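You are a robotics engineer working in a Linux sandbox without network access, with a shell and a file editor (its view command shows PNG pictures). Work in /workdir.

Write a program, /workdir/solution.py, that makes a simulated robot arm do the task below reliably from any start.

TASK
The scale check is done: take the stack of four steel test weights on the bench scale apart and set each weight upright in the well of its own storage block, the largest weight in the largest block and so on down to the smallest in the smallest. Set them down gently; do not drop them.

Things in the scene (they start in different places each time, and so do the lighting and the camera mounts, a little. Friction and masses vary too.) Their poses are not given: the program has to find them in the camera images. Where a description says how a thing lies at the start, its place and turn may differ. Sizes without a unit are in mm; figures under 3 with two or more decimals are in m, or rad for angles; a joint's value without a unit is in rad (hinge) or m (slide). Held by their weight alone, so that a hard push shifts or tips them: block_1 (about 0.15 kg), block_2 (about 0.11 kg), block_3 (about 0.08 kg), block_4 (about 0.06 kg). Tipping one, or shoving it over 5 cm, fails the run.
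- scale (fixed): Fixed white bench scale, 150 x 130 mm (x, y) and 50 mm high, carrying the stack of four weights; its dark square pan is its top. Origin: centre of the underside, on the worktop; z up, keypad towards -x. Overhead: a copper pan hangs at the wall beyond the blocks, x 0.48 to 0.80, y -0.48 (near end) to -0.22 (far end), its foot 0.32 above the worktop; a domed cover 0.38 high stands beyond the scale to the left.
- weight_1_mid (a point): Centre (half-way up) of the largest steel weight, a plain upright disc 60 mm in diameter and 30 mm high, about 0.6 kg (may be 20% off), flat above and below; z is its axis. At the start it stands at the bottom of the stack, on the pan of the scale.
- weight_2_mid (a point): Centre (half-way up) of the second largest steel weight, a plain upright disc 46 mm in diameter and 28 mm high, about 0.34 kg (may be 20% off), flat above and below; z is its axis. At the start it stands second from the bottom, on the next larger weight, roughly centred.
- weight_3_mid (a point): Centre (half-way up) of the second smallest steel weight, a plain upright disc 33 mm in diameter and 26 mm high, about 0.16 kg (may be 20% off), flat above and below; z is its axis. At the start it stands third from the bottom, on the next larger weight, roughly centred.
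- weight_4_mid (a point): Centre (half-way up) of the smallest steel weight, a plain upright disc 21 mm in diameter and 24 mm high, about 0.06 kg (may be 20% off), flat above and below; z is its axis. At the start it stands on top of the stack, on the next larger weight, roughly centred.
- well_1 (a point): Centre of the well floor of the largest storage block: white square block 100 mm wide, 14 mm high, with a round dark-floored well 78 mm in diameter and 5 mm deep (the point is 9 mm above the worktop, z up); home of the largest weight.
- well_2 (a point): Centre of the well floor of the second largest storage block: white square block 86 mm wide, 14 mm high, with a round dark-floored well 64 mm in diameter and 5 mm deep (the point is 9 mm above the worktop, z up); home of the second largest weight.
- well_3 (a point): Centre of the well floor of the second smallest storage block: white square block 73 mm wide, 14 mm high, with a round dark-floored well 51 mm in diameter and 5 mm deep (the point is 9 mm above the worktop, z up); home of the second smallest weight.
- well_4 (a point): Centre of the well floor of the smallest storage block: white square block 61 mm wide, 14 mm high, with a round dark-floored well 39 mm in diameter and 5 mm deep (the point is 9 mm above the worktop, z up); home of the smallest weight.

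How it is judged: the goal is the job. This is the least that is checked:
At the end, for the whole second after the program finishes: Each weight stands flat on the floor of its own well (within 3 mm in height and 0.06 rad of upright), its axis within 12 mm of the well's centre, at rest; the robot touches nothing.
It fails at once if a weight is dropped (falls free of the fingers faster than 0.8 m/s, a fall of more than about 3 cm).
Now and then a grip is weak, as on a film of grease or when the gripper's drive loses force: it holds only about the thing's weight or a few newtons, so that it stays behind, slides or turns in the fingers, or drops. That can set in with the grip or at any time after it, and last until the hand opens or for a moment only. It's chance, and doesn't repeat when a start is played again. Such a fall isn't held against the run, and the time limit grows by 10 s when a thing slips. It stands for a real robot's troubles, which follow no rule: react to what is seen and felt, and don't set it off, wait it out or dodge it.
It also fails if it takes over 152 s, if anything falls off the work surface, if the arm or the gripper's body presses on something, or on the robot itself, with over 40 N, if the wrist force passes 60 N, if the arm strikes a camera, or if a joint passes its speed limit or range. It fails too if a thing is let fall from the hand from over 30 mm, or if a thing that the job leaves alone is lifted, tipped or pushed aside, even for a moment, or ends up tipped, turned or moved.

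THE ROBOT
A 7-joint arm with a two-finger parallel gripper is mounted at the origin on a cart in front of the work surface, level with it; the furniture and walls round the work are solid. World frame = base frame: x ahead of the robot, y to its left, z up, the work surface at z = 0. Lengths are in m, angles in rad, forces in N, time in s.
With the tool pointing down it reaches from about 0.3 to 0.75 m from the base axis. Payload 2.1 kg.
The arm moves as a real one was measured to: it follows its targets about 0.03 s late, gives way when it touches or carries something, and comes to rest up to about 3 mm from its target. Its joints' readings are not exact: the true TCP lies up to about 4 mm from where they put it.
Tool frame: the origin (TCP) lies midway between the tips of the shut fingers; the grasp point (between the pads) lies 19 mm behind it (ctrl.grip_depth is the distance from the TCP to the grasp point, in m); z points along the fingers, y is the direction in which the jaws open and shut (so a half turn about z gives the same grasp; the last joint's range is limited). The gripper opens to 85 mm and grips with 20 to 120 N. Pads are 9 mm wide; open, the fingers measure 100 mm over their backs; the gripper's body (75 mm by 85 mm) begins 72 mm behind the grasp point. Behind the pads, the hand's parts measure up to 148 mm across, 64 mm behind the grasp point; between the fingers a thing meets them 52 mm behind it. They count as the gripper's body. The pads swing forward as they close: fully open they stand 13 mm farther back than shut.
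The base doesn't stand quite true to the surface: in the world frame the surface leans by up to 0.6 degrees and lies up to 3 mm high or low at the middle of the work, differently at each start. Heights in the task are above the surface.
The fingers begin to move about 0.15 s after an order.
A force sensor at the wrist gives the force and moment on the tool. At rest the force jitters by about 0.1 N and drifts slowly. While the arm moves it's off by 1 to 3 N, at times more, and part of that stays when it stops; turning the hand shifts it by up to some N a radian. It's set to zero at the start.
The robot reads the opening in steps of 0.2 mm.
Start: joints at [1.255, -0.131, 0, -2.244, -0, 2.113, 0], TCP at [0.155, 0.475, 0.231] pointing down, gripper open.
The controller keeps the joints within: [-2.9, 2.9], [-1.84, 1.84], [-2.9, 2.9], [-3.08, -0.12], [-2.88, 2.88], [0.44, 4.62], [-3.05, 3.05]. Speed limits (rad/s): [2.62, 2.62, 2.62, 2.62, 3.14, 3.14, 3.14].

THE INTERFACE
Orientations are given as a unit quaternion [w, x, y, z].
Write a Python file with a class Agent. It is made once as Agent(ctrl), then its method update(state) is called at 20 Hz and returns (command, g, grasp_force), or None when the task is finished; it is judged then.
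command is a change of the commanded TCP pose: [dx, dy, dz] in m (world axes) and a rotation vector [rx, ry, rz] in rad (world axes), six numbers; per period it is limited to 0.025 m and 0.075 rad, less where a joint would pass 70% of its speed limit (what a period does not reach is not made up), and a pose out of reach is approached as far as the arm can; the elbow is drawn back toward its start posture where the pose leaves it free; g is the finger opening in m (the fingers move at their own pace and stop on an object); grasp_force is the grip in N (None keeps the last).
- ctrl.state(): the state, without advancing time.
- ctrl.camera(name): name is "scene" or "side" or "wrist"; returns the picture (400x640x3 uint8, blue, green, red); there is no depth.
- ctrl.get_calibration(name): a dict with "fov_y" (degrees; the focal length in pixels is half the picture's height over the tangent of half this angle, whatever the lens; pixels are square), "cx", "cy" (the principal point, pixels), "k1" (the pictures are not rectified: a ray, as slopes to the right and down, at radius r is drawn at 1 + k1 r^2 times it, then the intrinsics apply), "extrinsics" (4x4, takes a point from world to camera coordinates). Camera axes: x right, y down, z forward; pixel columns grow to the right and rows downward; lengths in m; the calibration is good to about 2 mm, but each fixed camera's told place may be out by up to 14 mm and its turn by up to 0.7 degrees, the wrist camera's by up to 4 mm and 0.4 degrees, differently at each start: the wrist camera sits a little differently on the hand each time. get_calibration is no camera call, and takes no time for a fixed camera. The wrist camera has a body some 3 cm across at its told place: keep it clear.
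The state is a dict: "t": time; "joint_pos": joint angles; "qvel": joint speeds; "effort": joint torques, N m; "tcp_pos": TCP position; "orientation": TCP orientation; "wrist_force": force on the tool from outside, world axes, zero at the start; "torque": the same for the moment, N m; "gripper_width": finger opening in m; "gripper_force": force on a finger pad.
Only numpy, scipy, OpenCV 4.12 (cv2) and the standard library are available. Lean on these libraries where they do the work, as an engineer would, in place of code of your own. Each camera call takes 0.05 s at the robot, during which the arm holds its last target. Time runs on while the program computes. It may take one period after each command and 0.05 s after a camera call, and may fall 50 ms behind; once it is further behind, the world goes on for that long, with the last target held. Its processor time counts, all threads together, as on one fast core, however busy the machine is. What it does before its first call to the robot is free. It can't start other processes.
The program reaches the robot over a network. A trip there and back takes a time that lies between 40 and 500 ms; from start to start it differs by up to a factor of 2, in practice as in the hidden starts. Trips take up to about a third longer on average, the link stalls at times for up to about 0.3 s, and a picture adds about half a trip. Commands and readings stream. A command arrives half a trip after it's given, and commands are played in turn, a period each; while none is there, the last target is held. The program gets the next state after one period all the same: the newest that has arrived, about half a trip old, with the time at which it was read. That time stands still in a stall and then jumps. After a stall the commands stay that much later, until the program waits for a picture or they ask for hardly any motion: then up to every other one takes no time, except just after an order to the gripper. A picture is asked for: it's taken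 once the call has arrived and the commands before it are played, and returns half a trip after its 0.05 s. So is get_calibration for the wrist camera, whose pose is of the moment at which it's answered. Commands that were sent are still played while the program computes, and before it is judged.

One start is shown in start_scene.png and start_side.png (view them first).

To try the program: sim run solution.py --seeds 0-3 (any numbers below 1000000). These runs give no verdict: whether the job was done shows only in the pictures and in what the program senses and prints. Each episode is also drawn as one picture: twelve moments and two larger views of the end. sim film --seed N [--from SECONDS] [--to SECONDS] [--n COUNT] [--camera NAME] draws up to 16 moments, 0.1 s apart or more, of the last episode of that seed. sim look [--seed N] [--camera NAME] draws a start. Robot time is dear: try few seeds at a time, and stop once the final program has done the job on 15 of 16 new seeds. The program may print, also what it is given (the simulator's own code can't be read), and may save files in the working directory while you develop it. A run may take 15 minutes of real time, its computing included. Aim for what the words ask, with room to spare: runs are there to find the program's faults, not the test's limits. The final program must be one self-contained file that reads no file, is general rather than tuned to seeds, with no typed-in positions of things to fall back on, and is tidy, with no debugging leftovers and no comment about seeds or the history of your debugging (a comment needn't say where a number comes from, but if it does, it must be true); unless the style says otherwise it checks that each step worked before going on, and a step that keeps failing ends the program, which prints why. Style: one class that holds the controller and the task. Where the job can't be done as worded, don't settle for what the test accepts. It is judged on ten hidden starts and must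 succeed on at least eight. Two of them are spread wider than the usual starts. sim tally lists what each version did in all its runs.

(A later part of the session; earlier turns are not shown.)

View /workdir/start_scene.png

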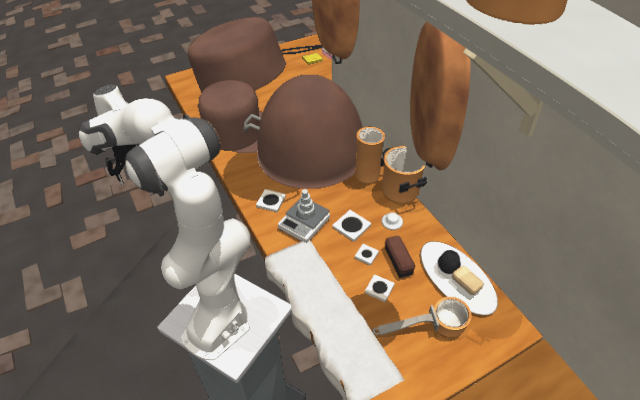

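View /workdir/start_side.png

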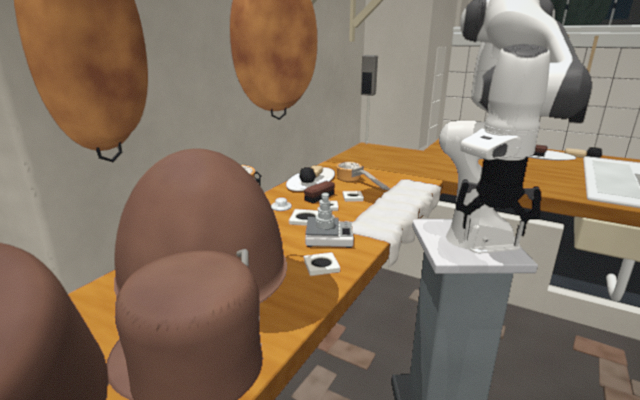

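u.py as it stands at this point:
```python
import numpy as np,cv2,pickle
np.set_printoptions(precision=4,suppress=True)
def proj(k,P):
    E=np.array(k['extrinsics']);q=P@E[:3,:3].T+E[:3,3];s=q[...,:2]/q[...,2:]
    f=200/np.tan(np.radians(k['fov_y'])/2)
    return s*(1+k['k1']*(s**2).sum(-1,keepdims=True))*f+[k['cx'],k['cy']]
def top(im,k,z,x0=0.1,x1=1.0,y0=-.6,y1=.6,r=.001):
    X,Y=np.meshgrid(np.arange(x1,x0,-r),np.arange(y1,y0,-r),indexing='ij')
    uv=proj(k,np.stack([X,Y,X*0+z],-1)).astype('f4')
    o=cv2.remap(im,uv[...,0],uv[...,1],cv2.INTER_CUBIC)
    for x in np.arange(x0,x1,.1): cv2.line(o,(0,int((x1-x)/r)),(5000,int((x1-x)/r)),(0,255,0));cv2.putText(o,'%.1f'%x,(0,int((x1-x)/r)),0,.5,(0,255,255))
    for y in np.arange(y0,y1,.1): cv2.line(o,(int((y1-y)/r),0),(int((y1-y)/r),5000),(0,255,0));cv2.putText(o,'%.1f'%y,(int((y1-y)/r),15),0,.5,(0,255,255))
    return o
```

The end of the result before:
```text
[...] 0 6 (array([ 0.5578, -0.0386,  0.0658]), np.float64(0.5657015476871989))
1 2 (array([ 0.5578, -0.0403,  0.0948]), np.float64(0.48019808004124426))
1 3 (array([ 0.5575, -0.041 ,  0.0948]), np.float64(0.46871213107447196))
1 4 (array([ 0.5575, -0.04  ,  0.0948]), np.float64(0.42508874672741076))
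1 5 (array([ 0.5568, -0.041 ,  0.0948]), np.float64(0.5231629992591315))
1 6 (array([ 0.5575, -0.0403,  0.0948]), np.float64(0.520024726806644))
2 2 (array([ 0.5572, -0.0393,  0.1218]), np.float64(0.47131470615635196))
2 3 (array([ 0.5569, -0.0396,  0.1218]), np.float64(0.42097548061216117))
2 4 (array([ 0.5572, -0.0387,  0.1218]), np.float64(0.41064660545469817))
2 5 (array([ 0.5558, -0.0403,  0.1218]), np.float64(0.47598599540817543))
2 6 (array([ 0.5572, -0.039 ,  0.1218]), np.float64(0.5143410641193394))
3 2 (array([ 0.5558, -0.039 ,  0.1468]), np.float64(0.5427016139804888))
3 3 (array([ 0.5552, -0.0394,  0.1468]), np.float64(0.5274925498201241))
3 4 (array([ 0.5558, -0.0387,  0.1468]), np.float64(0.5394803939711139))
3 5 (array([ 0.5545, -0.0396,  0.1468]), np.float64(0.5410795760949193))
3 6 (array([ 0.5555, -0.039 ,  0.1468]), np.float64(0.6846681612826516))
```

```bash
cd /workdir; python3 - <<'E'
s=open('vis.py').read()
s=s.replace("#CONST\n",'''
# The hand and its motion (m, s, N).
PERIOD = 0.05
OPEN = 0.085
TIP_GAP = 0.008                 # fingertips above the underside of a gripped weight
GRIP = (70, 60, 50, 40)
CARRY_HEIGHT = 0.072            # underside of a carried weight above the worktop
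FORCE_LIMIT = 30
PAN_ENDS = np.array([[0.48, -0.48], [0.80, -0.22]])   # the overhead pan, from the task
SURVEY = (((0.44, 0.13, 0.25), 1.1), ((0.52, -0.06, 0.23), -1.0), ((0.47, -0.16, 0.26), 0.0))

GOOD_MATCH = 0.30
ATTEMPTS = 4

''')
s+='''
# ---------------------------------------------------------------- the hand

def pointing_down(yaw=0.0):
    return Rotation.from_euler("xz", [np.pi, yaw])


def tip_setback(opening):
    """How far behind the TCP the fingertips stand; they swing on an arc."""
    return 0.013 * (opening / OPEN) ** 2.4


def clear_of_pan(position):
    """The nearest TCP position at which the wrist keeps away from the overhead pan."""
    along = (PAN_ENDS[1] - PAN_ENDS[0]) / np.linalg.norm(PAN_ENDS[1] - PAN_ENDS[0])
    away = np.array([-along[1], along[0], 0.0])
    needed = np.interp(position[2], [0.09, 0.14], [0.08, 0.18])
    return position + away * max(0.0, needed - (position[:2] - PAN_ENDS[0]) @ away[:2])


class Agent:
    """Holds the controller and the task. A step that cannot be done raises RuntimeError."""

    def __init__(self, ctrl):
        self.ctrl = ctrl
        self.state = None
        self.stale = 0                          # periods since a new state arrived
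        self.position = self.rotation = None    # the commanded TCP pose
        self.opening, self.grip = OPEN, GRIP[-1]
        self.errors = np.zeros(8)               # of the wrist camera's pose
        self.plane = np.zeros(3)
        self.wells = self.weights = None        # x, y of the wells; centres of the weights
        self.task = self.run()

    def update(self, state):
        if self.state is None:
            self.position = np.array(state["tcp_pos"])
            self.rotation = Rotation.from_quat(np.roll(state["orientation"], -1))
        else:
            self.stale = self.stale + 1 if state["t"] == self.state["t"] else 0
        self.state = state
        try:
            command = next(self.task)
        except StopIteration:
            return None
        except RuntimeError as reason:
            print(f"Stopped at {state['t']:.1f} s: {reason}")
            return None
        self.position = self.position + command[:3]
        self.rotation = Rotation.from_rotvec(command[3:]) * self.rotation
        return command, self.opening, self.grip

    # ------------------------------------------------------------ the task

    def run(self):
        yield from self.survey()
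        yield from self.feel_height()
        for k in (3, 2, 1, 0):
            yield from self.put_away(k)
        print(f"All four weights stand in their wells at {self.state['t']:.1f} s.")

    def survey(self):
        """Finds the wells and the stack, and calibrates the wrist camera."""
        views, sightings = [], []

        def take(position, yaw):
            yield from self.move([position], pointing_down(yaw))
            views.append((yield from self.look()))
            sightings.extend((k, views[-1], *well) for k, well in spot_wells(views[-1]).items())

        overview = spot_wells(make_view(self.ctrl.camera("scene"), self.ctrl.get_calibration("scene")))
        for position, yaw in SURVEY:
            yield from take(position, yaw)
        for k in range(4):
            seen = [s[2] for s in sightings if s[0] == k]
            if len(seen) < 2 and (seen or k in overview):
                rough = seen[0] if seen else overview[k][0]
                yield from take(clear_of_pan(np.r_[0.93 * rough[:2], 0.2]), 0.0)
            if all(s[0] != k for s in sightings):
                raise RuntimeError(f"the well of block {k + 1} is not to be seen")
        self.errors, self.plane, self.wells, misfit = calibrate(sightings)
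        if misfit > 0.002:
            raise RuntimeError("the views of the wells disagree")
        for view in views:
            view.pose = true_pose(view, self.errors)

        spots = grid(0.3, 0.0025) + np.r_[self.wells.mean(axis=0), 0]
        spots[:, 2] = self.ground(spots) + STACK_MID[0]
        tiers = np.outer(STACK_MID - STACK_MID[0], UP)
        patches = steel_patches(views[:3], spots)
        scores = np.concatenate([sum(match(views[:3], k, patch + tiers[k], soft=True) for k in range(4))
                                 for patch in patches])
        fits = [refine(views[:3], k, np.vstack(patches)[scores.argmax()] + tiers[k]) for k in range(4)]
        self.weights = np.array([centre for centre, _ in fits])

    def feel_height(self):
        """Touches the top of the stack, to tie the camera's heights to the fingertips'."""
        if not (yield from self.inspect(3)):
            raise RuntimeError("the stack is not to be seen")
        top = self.weights[3] + UP * HEIGHT[3] / 2
        self.opening = 0.0
        yield from self.move([top + UP * 0.012])
        yield from self.await_fingers()
        touch = yield from self.lower(0.024)
        if touch is None:
            raise RuntimeError("the top of the stack is not where it was seen")
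        self.plane[2] += touch - top[2]
        self.weights[:, 2] += touch - top[2]
        self.errors[:3] += self.view.pose[2, :3] * (touch - top[2])
        yield from self.move([self.position + UP * 0.012])

    def put_away(self, k):
        for attempt in range(ATTEMPTS + 1):
            if not (yield from self.inspect(k)):
                yield from self.search(k)
            if self.is_home(k):
                return
            if attempt < ATTEMPTS and (yield from self.pick(k)):
                yield from self.deliver(k)
        raise RuntimeError(f"weight {k + 1} is not in its well after {ATTEMPTS} tries")

    def inspect(self, k):
        """Looks closely where weight k should stand; if it is there, updates its centre."""
        self.opening = min(OPEN, 2 * RADIUS[k] + 0.04)
        yield from self.travel(self.weights[k] + UP * (HEIGHT[k] / 2 + 0.03))
        self.view = yield from self.look()
        centre, score = refine([self.view], k, self.weights[k], reach=0.012)
        if score > GOOD_MATCH:
            self.weights[k] = centre
        return score > GOOD_MATCH

    def search(self, k):
        yield from self.travel(np.array(SURVEY[-1][0]))
        for position, yaw in SURVEY[::-1]:
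            yield from self.move([position], pointing_down(yaw))
            yield from self.look()
        raise RuntimeError(f"weight {k + 1} is lost")

    def home(self, k):
        return np.r_[self.wells[k], self.ground(self.wells[k]) + WELL_FLOOR + HEIGHT[k] / 2]

    def is_home(self, k):
        return np.linalg.norm(self.weights[k] - self.home(k)) < 0.007

    def ground(self, points):
        return points[..., :2] @ self.plane[:2] + self.plane[2]

    def pick(self, k):
        """Grips weight k and lifts it; tells whether it came along."""
        below_centre = HEIGHT[k] / 2 - TIP_GAP + tip_setback(2 * RADIUS[k])
        target = self.weights[k] - UP * below_centre
        yield from self.move([np.r_[target[:2], self.position[2]], target], speed=0.08)
        yield from self.trim(target)
        self.opening, self.grip = 0.0, GRIP[k]
        yield from self.await_fingers()
        if self.holds(k):
            yield from self.move([self.position + UP * (HEIGHT[k] - TIP_GAP + 0.002)], speed=0.05)
            yield from self.settle()
        if not self.holds(k):
            print(f"Weight {k + 1} did not come along.")
            yield from self.release(k)
            return False
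        return True

    def deliver(self, k):
        """Carries weight k to its well and sets it down; notes where it is likely to be."""
        below_centre = HEIGHT[k] / 2 - TIP_GAP + tip_setback(2 * RADIUS[k])
        target = self.home(k) - UP * below_centre
        level = target[2] - WELL_FLOOR + CARRY_HEIGHT
        yield from self.move(self.route(target + UP * 0.02, level, k), speed=0.2, until=lambda: not self.holds(k))
        if self.holds(k):
            yield from self.trim(target + UP * 0.02)
        if not self.holds(k):
            print(f"Weight {k + 1} slipped out of the fingers.")
            self.weights[k] = np.r_[self.state["tcp_pos"][:2], self.home(k)[2]]
            return
        touch = yield from self.lower(0.032)
        if touch is None and self.holds(k):
            raise RuntimeError(f"weight {k + 1} met no floor in its well")
        yield from self.release(k)
        self.weights[k] = self.home(k)

    def release(self, k):
        self.opening = min(OPEN, 2 * RADIUS[k] + 0.025)
        yield from self.await_fingers()

    def holds(self, k):
        return abs(self.state["gripper_width"] - 2 * RADIUS[k]) < 0.005

    # ------------------------------------------------------------ motion

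    def route(self, goal, level, carried=None):
        """Waypoints to the goal: up, across at the given level or over the stack, and down."""
        start = self.position
        length = np.linalg.norm(goal[:2] - start[:2])
        if length < 0.02:
            level = max(start[2], goal[2])
            return [np.r_[start[:2], level], np.r_[goal[:2], level], goal]
        line = np.linspace(start, goal, int(length / 0.005) + 2)
        line[:, 2] = level
        for k, centre in enumerate(self.weights):
            if k != carried:
                near = np.linalg.norm(line[:, :2] - centre[:2], axis=1) < 0.09
                line[near, 2] = np.maximum(line[near, 2], centre[2] + HEIGHT[k] / 2 + 0.025)
        if carried is None:
            line[:, 2] = np.maximum(line[:, 2], np.linspace(start[2], goal[2], len(line)))
        return [*line, goal]

    def travel(self, goal):
        level = self.ground(goal) + CARRY_HEIGHT + 0.01
        yield from self.move(self.route(goal, level), pointing_down())

    def move(self, waypoints, rotation=None, speed=0.3, until=lambda: False):
        """Follows the waypoints with smoothed corners; brakes early once until() is true."""
        points = np.vstack([self.position, *waypoints])
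        distance = np.r_[0, np.cumsum(np.linalg.norm(np.diff(points, axis=0), axis=1))]
        turn = np.zeros(3) if rotation is None else (rotation * self.rotation.inv()).as_rotvec()
        count = int(max(distance[-1] / speed, np.linalg.norm(turn) / 1.2) / PERIOD) + 1
        marks = np.linspace(0, distance[-1], count + 1)
        path = np.column_stack([np.interp(marks, distance, column) for column in points.T])
        steps = np.c_[np.diff(path, axis=0), np.tile(turn / count, (count, 1))]
        window = np.hanning(11)[1:-1]
        steps = np.column_stack([np.convolve(column, window / window.sum()) for column in steps.T])
        pace = 1.0
        for step in steps:
            if np.linalg.norm(self.state["wrist_force"]) > FORCE_LIMIT:
                raise RuntimeError("the hand ran into something")
            if pace < 1 or until():
                pace -= 0.25
            if pace <= 0:
                return
            yield step * pace

    def wait(self, periods):
        for _ in range(periods):
            yield np.zeros(6)
        while self.stale:
            yield np.zeros(6)

    def settle(self):
        """Returns once all commands are played; the wrist calibration is only answered then."""
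        yield from self.wait(3)
        self.ctrl.get_calibration("wrist")
        yield from self.wait(1)

    def trim(self, target):
        """Takes out the offset at which the arm comes to rest."""
        yield from self.settle()
        error = target - self.state["tcp_pos"]
        for _ in range(3):
            yield np.r_[error / 3, 0, 0, 0]

    def await_fingers(self):
        """Waits until the fingers reach their opening or stand still on something."""
        yield from self.settle()
        widths = []
        while abs(self.state["gripper_width"] - self.opening) > 0.001 and len(widths) < 60:
            widths.append(self.state["gripper_width"])
            if len(widths) > 5 and np.ptp(widths[-4:]) < 0.0003:
                return
            yield from self.wait(1)

    def lower(self, depth):
        """Creeps down until something bears the hand; returns the TCP height there, or None."""
        forces = []
        for _ in range(6):
            yield from self.wait(1)
            forces.append(self.state["wrist_force"][2])
        free, bottom = np.median(forces), self.position[2] - depth
        while self.position[2] > bottom:
            if self.state["wrist_force"][2] - free > 2.0:
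                yield from self.settle()
                if self.state["wrist_force"][2] - free > 2.0:
                    return self.state["tcp_pos"][2]
            yield np.r_[-UP * 0.012 * PERIOD * (self.stale < 2), 0, 0, 0]
        return None

    def look(self):
        yield from self.wait(5)
        view = make_view(self.ctrl.camera("wrist"), self.ctrl.get_calibration("wrist"))
        view.tcp = self.position
        view.pose = true_pose(view, self.errors)
        return view
'''
open('solution.py','w').write(s)
E
cat > devtail.py <<'E'

import pickle as _p
np.set_printoptions(precision=4,suppress=True,linewidth=200)
_V=[];_mv=make_view;_rf=refine;_cal=calibrate
def make_view(i,c):
    v=_mv(i,c);_V.append((i,c,v));return v
def calibrate(s):
    r=_cal(s);print('cal',sorted(x[0] for x in s),r[0],r[1],r[2].ravel(),round(r[3],5));return r
_A=Agent
class Agent(_A):
    L=None
    def update(s,st):
        if s.L is None: s.L=[];s.tag='';_V.clear()
        r=_A.update(s,st);s.L.append((st,s.position.copy(),s.opening,s.tag))
        if r is None or len(s.L)%200==0:
            name='%08x'%(int(_V[0][1]['cx']*1e6)%2**32)
            _p.dump(dict(V=[(i,c,getattr(v,'tcp',None),v.pose) for i,c,v in _V],L=s.L,plane=s.plane,wells=s.wells,weights=s.weights),open(f'd/r_{name}.pkl','wb'))
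            if r is None: print('log',name)
        return r
def _wrap(n):
    f=getattr(_A,n)
    def g(s,*a,**k):
        old=s.tag;s.tag=n+str(a[0] if a and isinstance(a[0],int) else '');w0=None if s.weights is None else s.weights.copy()
        r=yield from f(s,*a,**k);s.tag=old;t=round(s.state['t'],1);st=s.state
        if n=='inspect': j=a[0];print(t,'insp',j,r,'moved',((s.weights[j]-w0[j])*1e3).round(1),'score %.2f'%match([_V[-1][2]],j,s.weights[j][None])[0],'view',len(_V)-1)
        if n=='pick': print(t,'pick',a[0],r,'w %.4f gf %.0f'%(st['gripper_width'],st['gripper_force']),st['wrist_force'].round(1))
        if n=='lower': print(t,'lower',r and round(r-s.ground(s.position),4),st['wrist_force'].round(1),((st['tcp_pos']-s.position)*1e3).round(1))
        if n in('search','survey'): print(t,n,s.weights[a[0] if a else 0],r)
        return r
    setattr(Agent,n,g)
for _n in('inspect','pick','lower','deliver','search','survey','release'): _wrap(_n)
E
cat solution.py devtail.py > dev.py; time sim run dev.py --seeds 1-2
```

```text
seed 1: ran (70.92 s, 1.2 s of it while the program computed)
  peaks (forces smoothed over 0.04 s; joint_speed as a share of its limit): {'wrist_N': 7.93, 'joint_speed': 0.45}
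  printed:
    cal [0, 0, 1, 1, 2, 2, 3, 3] [ 0.0008 -0.002   0.0001  0.0019  0.003   0.0111  0.004  -0.0019] [-0.0101  0.0018  0.0062] [ 0.4623  0.2003  0.5388 -0.1942  0.6639 -0.1774  0.4172 -0.301 ] 0.00027
    11.7 survey [ 0.557  -0.0393  0.0655] None
    14.8 insp 3 True moved [ 0.3 -0.3  0. ] score 0.51 view 6
    17.8 lower 0.159 [-2.   0.2  5.3] [-0.3  1.2  3.4]
    19.0 insp 3 True moved [ 0.3 -0.3  0. ] score 0.50 view 7
    22.6 pick 3 True w 0.0190 gf 19 [-1.1  0.1 -0.7]
    28.0 lower 0.0155 [-1.5  0.7  2. ] [-0.6  2.3  1.4]
    29.3 insp 3 True moved [-0.7  0.   0. ] score 0.68 view 8
    31.5 insp 2 True moved [ 0.3 -1.   0. ] score 0.48 view 9
    Weight 3 did not come along.
    35.9 pick 2 False w 0.0577 gf 0 [-1.3 -0.1  0.4]
    36.6 insp 2 True moved [ 0.3 -1.1  0. ] score 0.48 view 10
    40.4 pick 2 True w 0.0301 gf 52 [-1.5  0.1 -1.7]
    45.0 lower 0.0174 [-2.1  0.4  3.3] [-1.2  1.7  2.2]
    46.3 insp 2 True moved [-0.3 -0.3  0. ] score 0.65 view 11
    48.1 insp 1 True moved [ 0.7 -0.3  0. ] score 0.49 view 12
    51.9 pick 1 True w 0.0424 gf 64 [-1.2  0.  -2.4]
    56.3 lower 0.015 [-2.7  0.5  3.6] [-1.5  2.   1.9]
    57.6 insp 1 True moved [-1.  -0.6  0. ] score 0.67 view 13
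    59.3 insp 0 True moved [ 0.3 -0.3  0. ] score 0.52 view 14
    63.0 pick 0 True w 0.0563 gf 78 [-1.1 -0.3 -4.9]
    67.9 lower 0.0115 [-2.6 -0.8  0.7] [-1.7 -0.2  0.3]
    69.2 insp 0 True moved [-0.4 -2.   0. ] score 0.57 view 15
    All four weights stand in their wells at 69.2 s.
    log 12dbb60e
seed 2: ran (70.67 s, 1.43 s of it while the program computed)
  peaks (forces smoothed over 0.04 s; joint_speed as a share of its limit): {'wrist_N': 9.09, 'joint_speed': 0.45}
  printed:
    cal [0, 0, 1, 1, 1, 2, 2, 2, 2, 3, 3] [-0.0016 -0.0033 -0.0009  0.     -0.0012  0.0053  0.0037 -0.0007] [ 0.0084  0.0067 -0.003 ] [ 0.4937  0.1756  0.44   -0.3897  0.393  -0.2717  0.4992 -0.2339] 0.00024
    13.3 survey [0.469  0.0008 0.066 ] None
    16.4 insp 3 True moved [-0.3 -0.3  0. ] score 0.46 view 7
    19.9 lower 0.1581 [-2.3 -0.4  8.3] [-0.1  1.3  4.9]
    21.1 insp 3 True moved [0.7 0.3 0. ] score 0.54 view 8
    24.7 pick 3 True w 0.0180 gf 40 [-0.3 -0.4 -0.5]
    30.0 lower 0.017 [-2.3  0.4  7.4] [-0.7  1.8  3.6]
    31.3 insp 3 True moved [-0.7  0.   0. ] score 0.62 view 9
    33.3 insp 2 True moved [-0.3  0.3  0. ] score 0.48 view 10
    37.1 pick 2 True w 0.0301 gf 52 [-0.1 -0.1 -1.5]
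    42.6 lower 0.0167 [-2.1  0.7  6.3] [-0.7  2.2  3.2]
    44.0 insp 2 True moved [-0.3  0.3  0. ] score 0.61 view 11
    46.2 insp 1 True moved [-0.4 -0.3  0. ] score 0.60 view 12
    50.0 pick 1 True w 0.0424 gf 64 [-0.3 -0.2 -4.3]
    55.6 lower 0.0156 [-1.2  0.7  1.7] [-1.1  2.7  1.2]
    56.9 insp 1 True moved [-0.3  0.3  0. ] score 0.65 view 13
    59.3 insp 0 True moved [ 0.3 -0.3  0. ] score 0.62 view 14
    63.1 pick 0 True w 0.0561 gf 78 [-0.3  0.1 -5.8]
    67.6 lower 0.0126 [-2.  -0.6  1. ] [-1.7 -0.   0.9]
    68.9 insp 0 True moved [-0.7 -1.7  0. ] score 0.61 view 15
    All four weights stand in their wells at 68.9 s.
    log 12dbb60e
seed 1 drawn, picture: /workdir/pics/film_4_1.png
seed 2 drawn, picture: /workdir/pics/film_4_2.png
2 run

real	1m49.284s
user	0m0.036s
sys	0m0.004s
```

```bash
cd /workdir; sed -i "s/int(_V\[0\]\[1\]\['cx'\]\*1e6)/int(_V[0][1]['extrinsics'][0][3]*1e9)/" devtail.py; cat > show.py <<'E'
import sys;from u import *
r=pickle.load(open(f'd/r_{sys.argv[1]}.pkl','rb'))
if sys.argv[2]=='v':
    T=[r['V'][int(i)][0] for i in sys.argv[3:]]
    while len(T)%3:T.append(T[0]*0)
    cv2.imwrite('m.png',np.vstack([np.hstack(T[i:i+3]) for i in range(0,len(T),3)]))
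else:
    for st,p,g,tag in [l for l in r['L'] if float(sys.argv[2])<=l[0]['t']<=float(sys.argv[3])][::int(sys.argv[4])]:
        print('%.2f'%st['t'],tag,st['tcp_pos'],((st['tcp_pos']-p)*1e3).round(1),st['wrist_force'].round(1),'w %.1f %.0f'%(st['gripper_width']*1e3,st['gripper_force']))
E
python3 show.py 12dbb60e 22 31 2; python3 show.py 12dbb60e 60.5 69 2; python3 show.py 12dbb60e v 7 8 9 10 11 12 13 14 15
```

View /workdir/m.png

```text
22.05 pick3 [0.4675 0.0018 0.1653] [-0.9  1.3 14.4] [ 0.1 -0.7  0.3] w 61.1 0
22.15 pick3 [0.4675 0.0017 0.1579] [-0.9  1.2 12.4] [-0.6 -0.3  0.9] w 61.1 0
22.25 pick3 [0.4674 0.0018 0.1508] [-1.   1.3  7.8] [-0.6 -0.8 -0. ] w 61.1 0
22.34 pick3 [0.4675 0.0018 0.1455] [-0.9  1.3  2.9] [-0.1 -0.4 -0.3] w 61.1 0
22.44 pick3 [0.4678 0.0017 0.1429] [-0.6  1.3  0.3] [-0.6 -0.8 -0.5] w 61.1 0
22.54 pick3 [0.4679 0.0018 0.1427] [-0.5  1.3  0.1] [-0.5 -0.8  0. ] w 61.1 0
22.77 pick3 [0.4679 0.0018 0.1428] [-0.8  2.1  0.2] [-0.4 -0.7  0.2] w 61.1 0
22.88 pick3 [0.4679 0.0017 0.1428] [-0.9  2.5  0.2] [-0.6 -0.1 -0.1] w 61.1 0
22.98 pick3 [0.4679 0.0011 0.1428] [-0.9  1.9  0.3] [-0.4 -0.4  0.2] w 61.1 0
23.20 pick3 [0.468  0.0005 0.1428] [-0.8  1.3  0.3] [-0.3 -0.   0.1] w 53.9 0
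23.30 pick3 [0.468  0.0006 0.1428] [-0.8  1.4  0.3] [-0.3 -0.2  0.2] w 38.9 0
23.39 pick3 [0.468  0.0005 0.1428] [-0.8  1.3  0.3] [-0.4 -0.1  0. ] w 25.2 0
23.50 pick3 [0.4685 0.0004 0.1433] [-0.3  1.2  0.8] [-0.8 -0.4 -0.1] w 18.0 40
23.60 pick3 [0.4683 0.0005 0.143 ] [-0.6  1.3  0.5] [-0.8 -0.3  0.1] w 18.0 40
23.69 pick3 [0.4683 0.0005 0.143 ] [-0.6  1.3 -0.2] [-0.6 -0.3  0.3] w 18.0 40
23.80 pick3 [0.4683 0.0005 0.143 ] [-0.6  1.3 -2.5] [-0.2 -0.2  0.2] w 18.0 40
23.90 pick3 [0.4683 0.0005 0.1431] [-0.5  1.3 -6.2] [-0.7 -0.3 -0.4] w 18.0 40
23.99 pick3 [0.4689 0.0005 0.1439] [ 0.1  1.3 -9.9] [-0.6 -0.4 -1.2] w 18.0 40
24.10 pick3 [0.4694 0.0005 0.1479] [ 0.5  1.3 -9.7] [-0.1 -0.5 -1.1] w 18.0 40
24.19 pick3 [0.4692 0.0005 0.1528] [ 0.4  1.3 -7. ] [-0.1 -0.6 -0.2] w 18.0 40
24.24 pick3 [0.4691 0.0005 0.1552] [ 0.3  1.3 -5.3] [-0.4 -0.2 -0.2] w 18.0 40
24.40 pick3 [0.4689 0.0005 0.1591] [ 0.1  1.3 -1.4] [-0.4 -0.5 -0.4] w 18.0 40
24.50 pick3 [0.4688 0.0005 0.1592] [ 0.   1.3 -1.3] [-0.4 -0.5 -0.6] w 18.0 40
24.72 deliver3 [0.469  0.0005 0.1594] [ 0.1  1.5 -1.1] [-0.3 -0.4 -0.5] w 18.0 40
24.82 deliver3 [0.469  0.0005 0.1594] [-0.3  4.4 -1. ] [-0.4 -0.4 -0.6] w 18.0 40
24.91 deliver3 [0.469  0.0004 0.1594] [-1.5 13.9 -0.8] [-0.4  0.1 -0.6] w 18.0 40
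25.01 deliver3 [ 0.469  -0.0013  0.1595] [-3.6 28.6 -0.6] [-0.4  1.1 -0.5] w 18.0 40
25.11 deliver3 [ 0.4696 -0.0088  0.16  ] [-5.5 40.4 -0.1] [-0.7  1.6 -1.2] w 18.0 40
25.21 deliver3 [ 0.4714 -0.0259  0.1604] [-6.1 41.8  1.4] [-0.5  1.  -0.6] w 18.0 40
25.32 deliver3 [ 0.4743 -0.0497  0.1599] [-5.1 31.9  7. ] [-0.9 -0.9 -1.4] w 18.0 40
25.41 deliver3 [ 0.4767 -0.0673  0.159 ] [-3.6 21.1 19.7] [-0.5 -0.5 -0.3] w 18.0 40
25.51 deliver3 [ 0.4774 -0.0812  0.155 ] [-3.1  9.4 34.2] [-0.7 -1.4  1.3] w 18.0 40
25.61 deliver3 [ 0.4784 -0.0887  0.1432] [-2.4  3.9 41.3] [-0.5 -1.1  1.2] w 18.0 40
25.72 deliver3 [ 0.4789 -0.0902  0.1211] [-2.7  8.6 33.4] [-0.4 -0.8  0.6] w 18.0 40
25.82 deliver3 [ 0.4789 -0.091   0.0995] [-4.4 21.  18.7] [-0.8  0.8 -1.7] w 18.0 40
25.92 deliver3 [ 0.48   -0.0964  0.0845] [-5.7 33.7  5.2] [ 0.4  0.6 -2.4] w 18.0 40
26.02 deliver3 [ 0.4814 -0.1096  0.0781] [-6.8 39.9 -1.2] [-0.9  1.  -1.5] w 18.0 40
26.12 deliver3 [ 0.4847 -0.1301  0.0787] [-6.  39.  -0.6] [-0.7 -0.8 -0.2] w 18.0 40
26.21 deliver3 [ 0.4868 -0.1494  0.0801] [-6.4 39.2  0.8] [-0.7 -0.2 -0.2] w 18.0 40
26.31 deliver3 [ 0.4891 -0.1684  0.0799] [-6.6 39.2  1.1] [-0.9 -0.5 -0.6] w 18.0 40
26.41 deliver3 [ 0.492  -0.1872  0.0792] [-5.8 35.9  4.5] [-0.1  0.1 -0.5] w 18.0 40
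26.51 deliver3 [ 0.4943 -0.2066  0.0789] [-4.5 24.9 15.2] [-0.4 -0.4 -0.4] w 18.0 40
26.62 deliver3 [ 0.4962 -0.2246  0.0761] [-3.   9.2 26.8] [ 0.5 -1.6  0.8] w 18.0 40
26.72 deliver3 [ 0.4959 -0.2328  0.0657] [-3.3  1.1 26.2] [-0.4 -1.5  0.6] w 18.0 40
26.82 deliver3 [ 0.4969 -0.2336  0.049 ] [-2.3  0.3 12.5] [-0.8 -0.9 -0.3] w 18.0 40
26.92 deliver3 [ 0.4982 -0.232   0.0355] [-1.   1.9 -0.8] [-0.7  0.2 -2.8] w 18.0 40
27.02 deliver3 [ 0.4987 -0.2323  0.0331] [-0.4  1.5 -3.2] [-0.6 -0.1 -1.9] w 18.0 40
27.23 deliver3 [ 0.4995 -0.2328  0.0367] [0.4 1.4 0.5] [ 0.2 -0.5 -1.1] w 18.0 40
27.33 deliver3 [ 0.4993 -0.2322  0.0364] [0.5 2.7 0.5] [-0.6 -0.4 -0.7] w 18.0 40
27.43 lower [ 0.4992 -0.2323  0.0364] [0.4 2.6 0.4] [-0.5 -0.2 -0.7] w 18.0 40
27.53 lower [ 0.4987 -0.2333  0.0363] [-0.1  1.6  0.3] [-0.6 -0.7 -0.8] w 18.0 40
27.62 lower [ 0.4985 -0.2337  0.0362] [-0.3  1.2  0.3] [-0.5 -0.6 -0.7] w 18.0 40
27.73 lower [ 0.4986 -0.2333  0.0362] [-0.2  1.7  1.4] [-0.5 -0.2 -0.4] w 18.0 40
27.82 lower [ 0.4987 -0.2331  0.0361] [-0.1  1.8  2.6] [-0.4 -0.1 -0.5] w 18.0 40
27.93 lower [ 0.4984 -0.2332  0.0357] [-0.5  1.7  3.3] [-0.3 -0.3 -0.7] w 18.0 40
28.02 lower [ 0.4979 -0.2331  0.0343] [-0.9  1.9  3.1] [-0.3 -0.2 -0.5] w 18.0 40
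28.13 lower [ 0.4981 -0.233   0.0327] [-0.7  1.9  2.7] [-0.5 -0.4 -0.7] w 18.0 40
28.23 lower [ 0.4981 -0.233   0.0316] [-0.7  2.   2.8] [-0.  -0.4 -0.3] w 18.0 40
28.33 lower [ 0.498  -0.233   0.0305] [-0.8  1.9  2.9] [-0.6 -0.4 -0.4] w 18.0 40
28.36 lower [ 0.498  -0.2331  0.0302] [-0.8  1.9  3.8] [-0.5 -0.3 -0.5] w 18.0 40
28.53 lower [ 0.498  -0.2331  0.0282] [-0.8  1.9  3.1] [-0.2 -0.3 -0.7] w 18.0 40
28.63 lower [ 0.4981 -0.233   0.0276] [-0.8  1.9  3.6] [-0.  -0.2 -0.5] w 18.0 40
28.73 lower [ 0.498  -0.233   0.0265] [-0.8  1.9  3.8] [-0.1 -0.3 -0.3] w 18.0 40
28.82 lower [ 0.498  -0.233   0.0251] [-0.9  1.9  3.5] [-0.2 -0.3 -0.5] w 18.0 40
28.93 lower [ 0.498  -0.233   0.0237] [-0.9  1.9  3.3] [-0.4 -0.1 -0.8] w 18.0 40
29.03 lower [ 0.4979 -0.233   0.0226] [-0.9  1.9  3.5] [-0.5 -0.3 -0.8] w 18.0 40
29.12 lower [ 0.4979 -0.233   0.0216] [-0.9  1.9  3.6] [-0.3 -0.4 -0.6] w 18.0 40
29.23 lower [ 0.4979 -0.233   0.0203] [-0.9  1.9  3.5] [-0.5 -0.8 -0.4] w 18.0 40
29.33 lower [ 0.4978 -0.233   0.0189] [-1.   1.9  3.4] [-0.4 -0.2 -0.5] w 18.0 40
29.43 lower [ 0.4978 -0.233   0.0178] [-1.   2.   3.4] [-0.6 -0.1 -0.5] w 18.0 40
29.53 lower [ 0.4979 -0.233   0.0169] [-0.9  1.9  3.7] [-0.3 -0.2  0.5] w 18.0 40
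29.62 lower [ 0.4981 -0.2331  0.0168] [-0.7  1.8  3.7] [-1.1 -0.2  3.1] w 18.0 40
29.73 lower [ 0.4981 -0.2331  0.0168] [-0.7  1.8  3.6] [-2.   0.3  6. ] w 18.0 41
30.01 release3 [ 0.4981 -0.2331  0.0168] [-0.7  1.8  3.6] [-2.2  0.8  7.3] w 18.0 41
30.12 release3 [ 0.4981 -0.2331  0.0168] [-0.7  1.8  3.6] [-2.3  0.5  7.2] w 18.0 41
30.32 release3 [ 0.4978 -0.233   0.0146] [-1.1  1.9  1.5] [-0.1 -0.4  0.2] w 31.3 0
30.43 inspect3 [ 0.4978 -0.233   0.0126] [-1.   1.9 -0.8] [-0.6 -0.2 -0.4] w 45.6 0
30.53 inspect3 [ 0.4985 -0.2332  0.013 ] [-0.4  1.7 -4.2] [-0.4 -0.1 -0.2] w 45.9 0
30.62 inspect3 [ 0.4987 -0.2334  0.0133] [ -0.1   1.4 -16.4] [-0.4 -0.2 -0.3] w 45.9 0
30.73 inspect3 [ 0.4996 -0.2339  0.0158] [  0.6   0.6 -31.1] [-0.4 -0.3 -1. ] w 50.7 0
30.83 inspect3 [ 0.5004 -0.2341  0.0273] [  1.3  -0.  -31.6] [-0.8 -0.7 -1.9] w 60.9 0
30.93 inspect3 [ 0.5008 -0.2337  0.0482] [  1.6   0.2 -14.4] [-0.4 -0.9  1.1] w 61.1 0
60.51 pick0 [0.4684 0.0018 0.0736] [-0.9  1.3 15. ] [-0.4  0.4  0.4] w 85.0 0
60.61 pick0 [0.4683 0.0018 0.0658] [-1.   1.3 11.1] [ 0.2  0.  -0.1] w 85.0 0
60.71 pick0 [0.4684 0.0018 0.0586] [-0.9  1.3  5. ] [-0.6  0.  -0.1] w 85.0 0
60.81 pick0 [0.4687 0.0017 0.0542] [-0.6  1.2  0.8] [-0.2 -0.4 -0.6] w 85.0 0
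60.90 pick0 [0.4689 0.0017 0.0535] [-0.4  1.2  0. ] [-0.3 -0.   0.2] w 85.0 0
61.13 pick0 [0.4689 0.0016 0.0535] [-0.5  1.5  0. ] [-0.6 -0.4 -0. ] w 85.0 0
61.23 pick0 [0.4689 0.0016 0.0535] [-0.7  2.2  0. ] [-0.6 -0.1  0.1] w 85.0 0
61.33 pick0 [0.4689 0.0012 0.0534] [-0.7  1.8  0. ] [-0.5 -0.2  0.2] w 85.0 0
61.42 pick0 [0.469  0.0004 0.0534] [-0.7  1.  -0. ] [-0.6 -0.4  0.2] w 85.0 0
61.64 pick0 [0.469  0.0005 0.0534] [-0.7  1.1 -0. ] [-0.2 -0.4 -0.3] w 71.6 0
61.75 pick0 [0.4698 0.0005 0.0544] [0.2 1.1 0.9] [ 1.1  0.2 -5.7] w 56.3 75
61.85 pick0 [0.4695 0.0001 0.0544] [-0.1  0.7  1. ] [-0.4 -0.2 -1.4] w 56.1 79
61.95 pick0 [0.4695 0.0001 0.0544] [-0.1  0.7  0.7] [-1.1  0.   2.9] w 56.1 79
62.05 pick0 [0.4695 0.0001 0.0544] [-0.1  0.7 -0.8] [-1.3  0.1  3.3] w 56.1 79
62.14 pick0 [0.4695 0.0001 0.0544] [-0.1  0.7 -4.1] [-0.8  0.   2. ] w 56.1 79
62.24 pick0 [0.4696 0.0001 0.0545] [-0.   0.7 -8.5] [ 0.   0.2 -2.6] w 56.1 79
62.35 pick0 [0.469  0.0001 0.0548] [ -0.6   0.7 -13.1] [-0.4 -0.2 -6.1] w 56.1 78
62.44 pick0 [0.4687 0.     0.0568] [ -0.9   0.6 -15.6] [-0.5 -0.2 -6.8] w 56.1 78
62.54 pick0 [ 0.4689 -0.0001  0.0623] [ -0.7   0.5 -13.4] [-0.5 -0.1 -5.5] w 56.1 78
62.64 pick0 [ 0.4686 -0.0001  0.0683] [-1.   0.5 -8.8] [-0.7  0.2 -5.6] w 56.1 78
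62.74 pick0 [0.4684 0.     0.0724] [-1.2  0.6 -5. ] [-0.3  0.  -5.2] w 56.1 78
62.84 pick0 [ 0.4684 -0.      0.0742] [-1.2  0.6 -3.2] [-0.2 -0.1 -5.5] w 56.1 78
62.95 pick0 [ 0.4683 -0.0001  0.0745] [-1.3  0.5 -2.9] [-0.4  0.1 -5.9] w 56.1 78
63.20 deliver0 [ 0.4683 -0.      0.0745] [-1.5 -0.4 -2.9] [-0.5 -0.2 -5.7] w 56.1 78
63.29 deliver0 [ 0.4683 -0.0001  0.0745] [-2.2 -6.2 -2.7] [-0.4 -0.  -6. ] w 56.1 78
63.40 deliver0 [0.4683 0.0006 0.0745] [ -4.  -18.5  -2.5] [-0.4 -1.1 -5.9] w 56.1 78
63.49 deliver0 [0.4685 0.0042 0.0746] [ -6.2 -32.8  -2.2] [-0.7 -2.1 -5.6] w 56.1 78
63.60 deliver0 [0.4701 0.0173 0.075 ] [ -7.2 -38.8  -1.8] [ 0.2 -2.1 -5.9] w 56.1 78
63.70 deliver0 [0.4727 0.0383 0.0748] [ -7.3 -36.8  -2. ] [ 0.3  0.1 -5.1] w 56.1 78
63.80 deliver0 [0.4753 0.0601 0.0745] [ -7.3 -34.1  -2.3] [-1.   0.8 -5.8] w 56.1 78
63.89 deliver0 [0.4776 0.0769 0.0745] [ -7.6 -36.4  -2.3] [-0.3  0.4 -5.6] w 56.1 78
64.00 deliver0 [0.4805 0.0961 0.0747] [ -7.2 -36.3  -2.2] [ 0.2 -0.8 -5.8] w 56.1 78
64.10 deliver0 [0.4831 0.1155 0.0746] [ -7.2 -35.4  -1.6] [-0.4 -0.6 -5.3] w 56.1 78
64.20 deliver0 [0.4855 0.1352 0.0745] [ -6.8 -30.5   2.6] [-0.9  0.3 -6.1] w 56.1 78
64.29 deliver0 [0.4879 0.1521 0.0742] [ -5.6 -21.4  13.5] [ 0.1  0.5 -5.7] w 56.1 78
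64.39 deliver0 [0.4898 0.1678 0.0715] [-3.9 -7.7 25. ] [ 0.   1.2 -4. ] w 56.1 78
64.50 deliver0 [0.4897 0.177  0.0608] [-4.   1.4 23.8] [-0.1  1.6 -3.6] w 56.1 78
64.59 deliver0 [0.4902 0.1779 0.0456] [-3.5  2.2 11.6] [-0.6  0.5 -5.9] w 56.1 78
64.70 deliver0 [0.4913 0.1754 0.0304] [-2.4 -0.3 -3.4] [ 0.1 -0.6 -8.1] w 56.1 78
64.79 deliver0 [0.4919 0.1752 0.0277] [-1.8 -0.5 -6.1] [-0.2 -0.4 -6.7] w 56.1 78
65.03 deliver0 [0.4928 0.1764 0.0319] [-1.2  1.  -2.5] [-0.5 -0.  -5.7] w 56.1 78
65.12 deliver0 [0.4927 0.1756 0.0316] [-1.9  0.7 -4.1] [-0.3 -0.1 -5.9] w 56.1 78
65.22 lower [0.4928 0.1754 0.0316] [-1.8  0.5 -4.1] [-0.6  0.1 -5.9] w 56.1 78
65.33 lower [0.4935 0.1753 0.0321] [-1.1  0.4 -3.6] [-0.7 -0.  -5.9] w 56.1 78
65.42 lower [0.4939 0.1751 0.0327] [-0.7  0.2 -3. ] [-0.1 -0.  -5.3] w 56.1 78
65.53 lower [0.4937 0.1752 0.0326] [-0.9  0.3 -1.9] [-0.6  0.  -5.8] w 56.1 78
65.62 lower [0.4936 0.1753 0.0326] [-1.   0.4 -0.7] [-0.8 -0.1 -5.9] w 56.1 78
65.72 lower [0.4936 0.1752 0.0325] [-1.   0.3  0.4] [-0.4 -0.1 -5.6] w 56.1 78
65.83 lower [0.4932 0.1749 0.0318] [-1.4 -0.   0.8] [-0.4 -0.2 -5.5] w 56.1 78
65.92 lower [0.4925 0.1747 0.0304] [-2.1 -0.2  0.6] [-0.5 -0.2 -5.5] w 56.1 78
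66.02 lower [0.4926 0.1748 0.029 ] [-2.  -0.1  0.5] [-0.3 -0.2 -6. ] w 56.1 78
66.12 lower [0.4927 0.1748 0.0279] [-1.9 -0.1  0.6] [-0.5  0.3 -5.9] w 56.1 78
66.22 lower [0.4926 0.1747 0.0268] [-2.  -0.2  0.6] [-0.3  0.2 -5.8] w 56.1 78
66.33 lower [0.4926 0.1747 0.0255] [-2.  -0.2  0.5] [-0.2  0.  -5.5] w 56.1 78
66.42 lower [0.4926 0.1748 0.0242] [-2.  -0.2  0.5] [-0.5 -0.6 -5.7] w 56.1 78
66.53 lower [0.4926 0.1747 0.023 ] [-2.1 -0.2  0.5] [-0.5  0.  -5.5] w 56.1 78
66.62 lower [0.4926 0.1747 0.022 ] [-2.1 -0.2  0.6] [-0.3  0.2 -5.7] w 56.1 78
66.72 lower [0.4925 0.1747 0.0208] [-2.1 -0.2  0.6] [-0.2 -0.1 -5.9] w 56.1 78
66.82 lower [0.4925 0.1747 0.0195] [-2.1 -0.2  0.6] [-0.4 -0.  -5.7] w 56.1 78
66.92 lower [0.4925 0.1747 0.0182] [-2.2 -0.2  0.5] [-0.5 -0.2 -5.8] w 56.1 78
67.03 lower [0.4924 0.1747 0.017 ] [-2.2 -0.2  0.5] [-0.5  0.  -5.7] w 56.1 78
67.12 lower [0.4924 0.1747 0.0159] [-2.3 -0.2  0.6] [-0.5 -0.1 -5.5] w 56.1 78
67.22 lower [0.4926 0.1748 0.0152] [-2.1 -0.1  1.1] [-0.3  0.1 -4.4] w 56.1 78
67.32 lower [0.4928 0.1748 0.0151] [-1.8 -0.1  1. ] [-1.2 -0.7 -1.2] w 56.1 79
67.42 lower [0.4929 0.1749 0.0151] [-1.7 -0.   0.9] [-1.4 -0.4  0.6] w 56.1 79
67.65 release0 [0.4929 0.1749 0.015 ] [-1.7 -0.   0.9] [-1.7 -0.8  1.2] w 56.1 79
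67.74 release0 [0.4929 0.1749 0.015 ] [-1.7 -0.   0.9] [-2.  -0.8  1.5] w 56.1 79
67.97 release0 [0.4934 0.1751 0.0143] [-1.2  0.2  0.1] [-0.5  0.1  0.1] w 70.9 0
68.08 inspect0 [0.4943 0.1753 0.0147] [-0.4  0.4  0.3] [-0.6  0.2  0.1] w 84.7 0
68.17 inspect0 [0.4943 0.1753 0.0147] [-0.3  0.4 -4.2] [-0.3 -0.1  0.2] w 85.0 0
68.27 inspect0 [0.4943 0.1754 0.0147] [ -0.2   0.4 -18.4] [-0.3 -0.2  0.1] w 85.0 0
68.38 inspect0 [0.4954 0.1758 0.0173] [  1.1   0.6 -35.7] [-0.1 -0.1 -1.9] w 85.0 0
68.47 inspect0 [0.4964 0.176  0.0305] [  2.5   0.5 -36.5] [-0.2 -0.7 -2.6] w 85.0 0
68.58 inspect0 [0.4965 0.1761 0.0549] [  2.8   0.5 -16.3] [-0.5  0.1  1. ] w 85.0 0
68.67 inspect0 [0.4949 0.1762 0.0734] [1.2 0.5 1.9] [-0.8 -0.2  2.9] w 85.0 0
68.78 inspect0 [0.4932 0.1762 0.0764] [-0.5  0.6  5. ] [-0.5  0.2  0.8] w 85.0 0
68.88 inspect0 [0.4925 0.1756 0.0711] [-1.2 -0.  -0.3] [ 0.2 -0.1 -0.9] w 85.0 0
```

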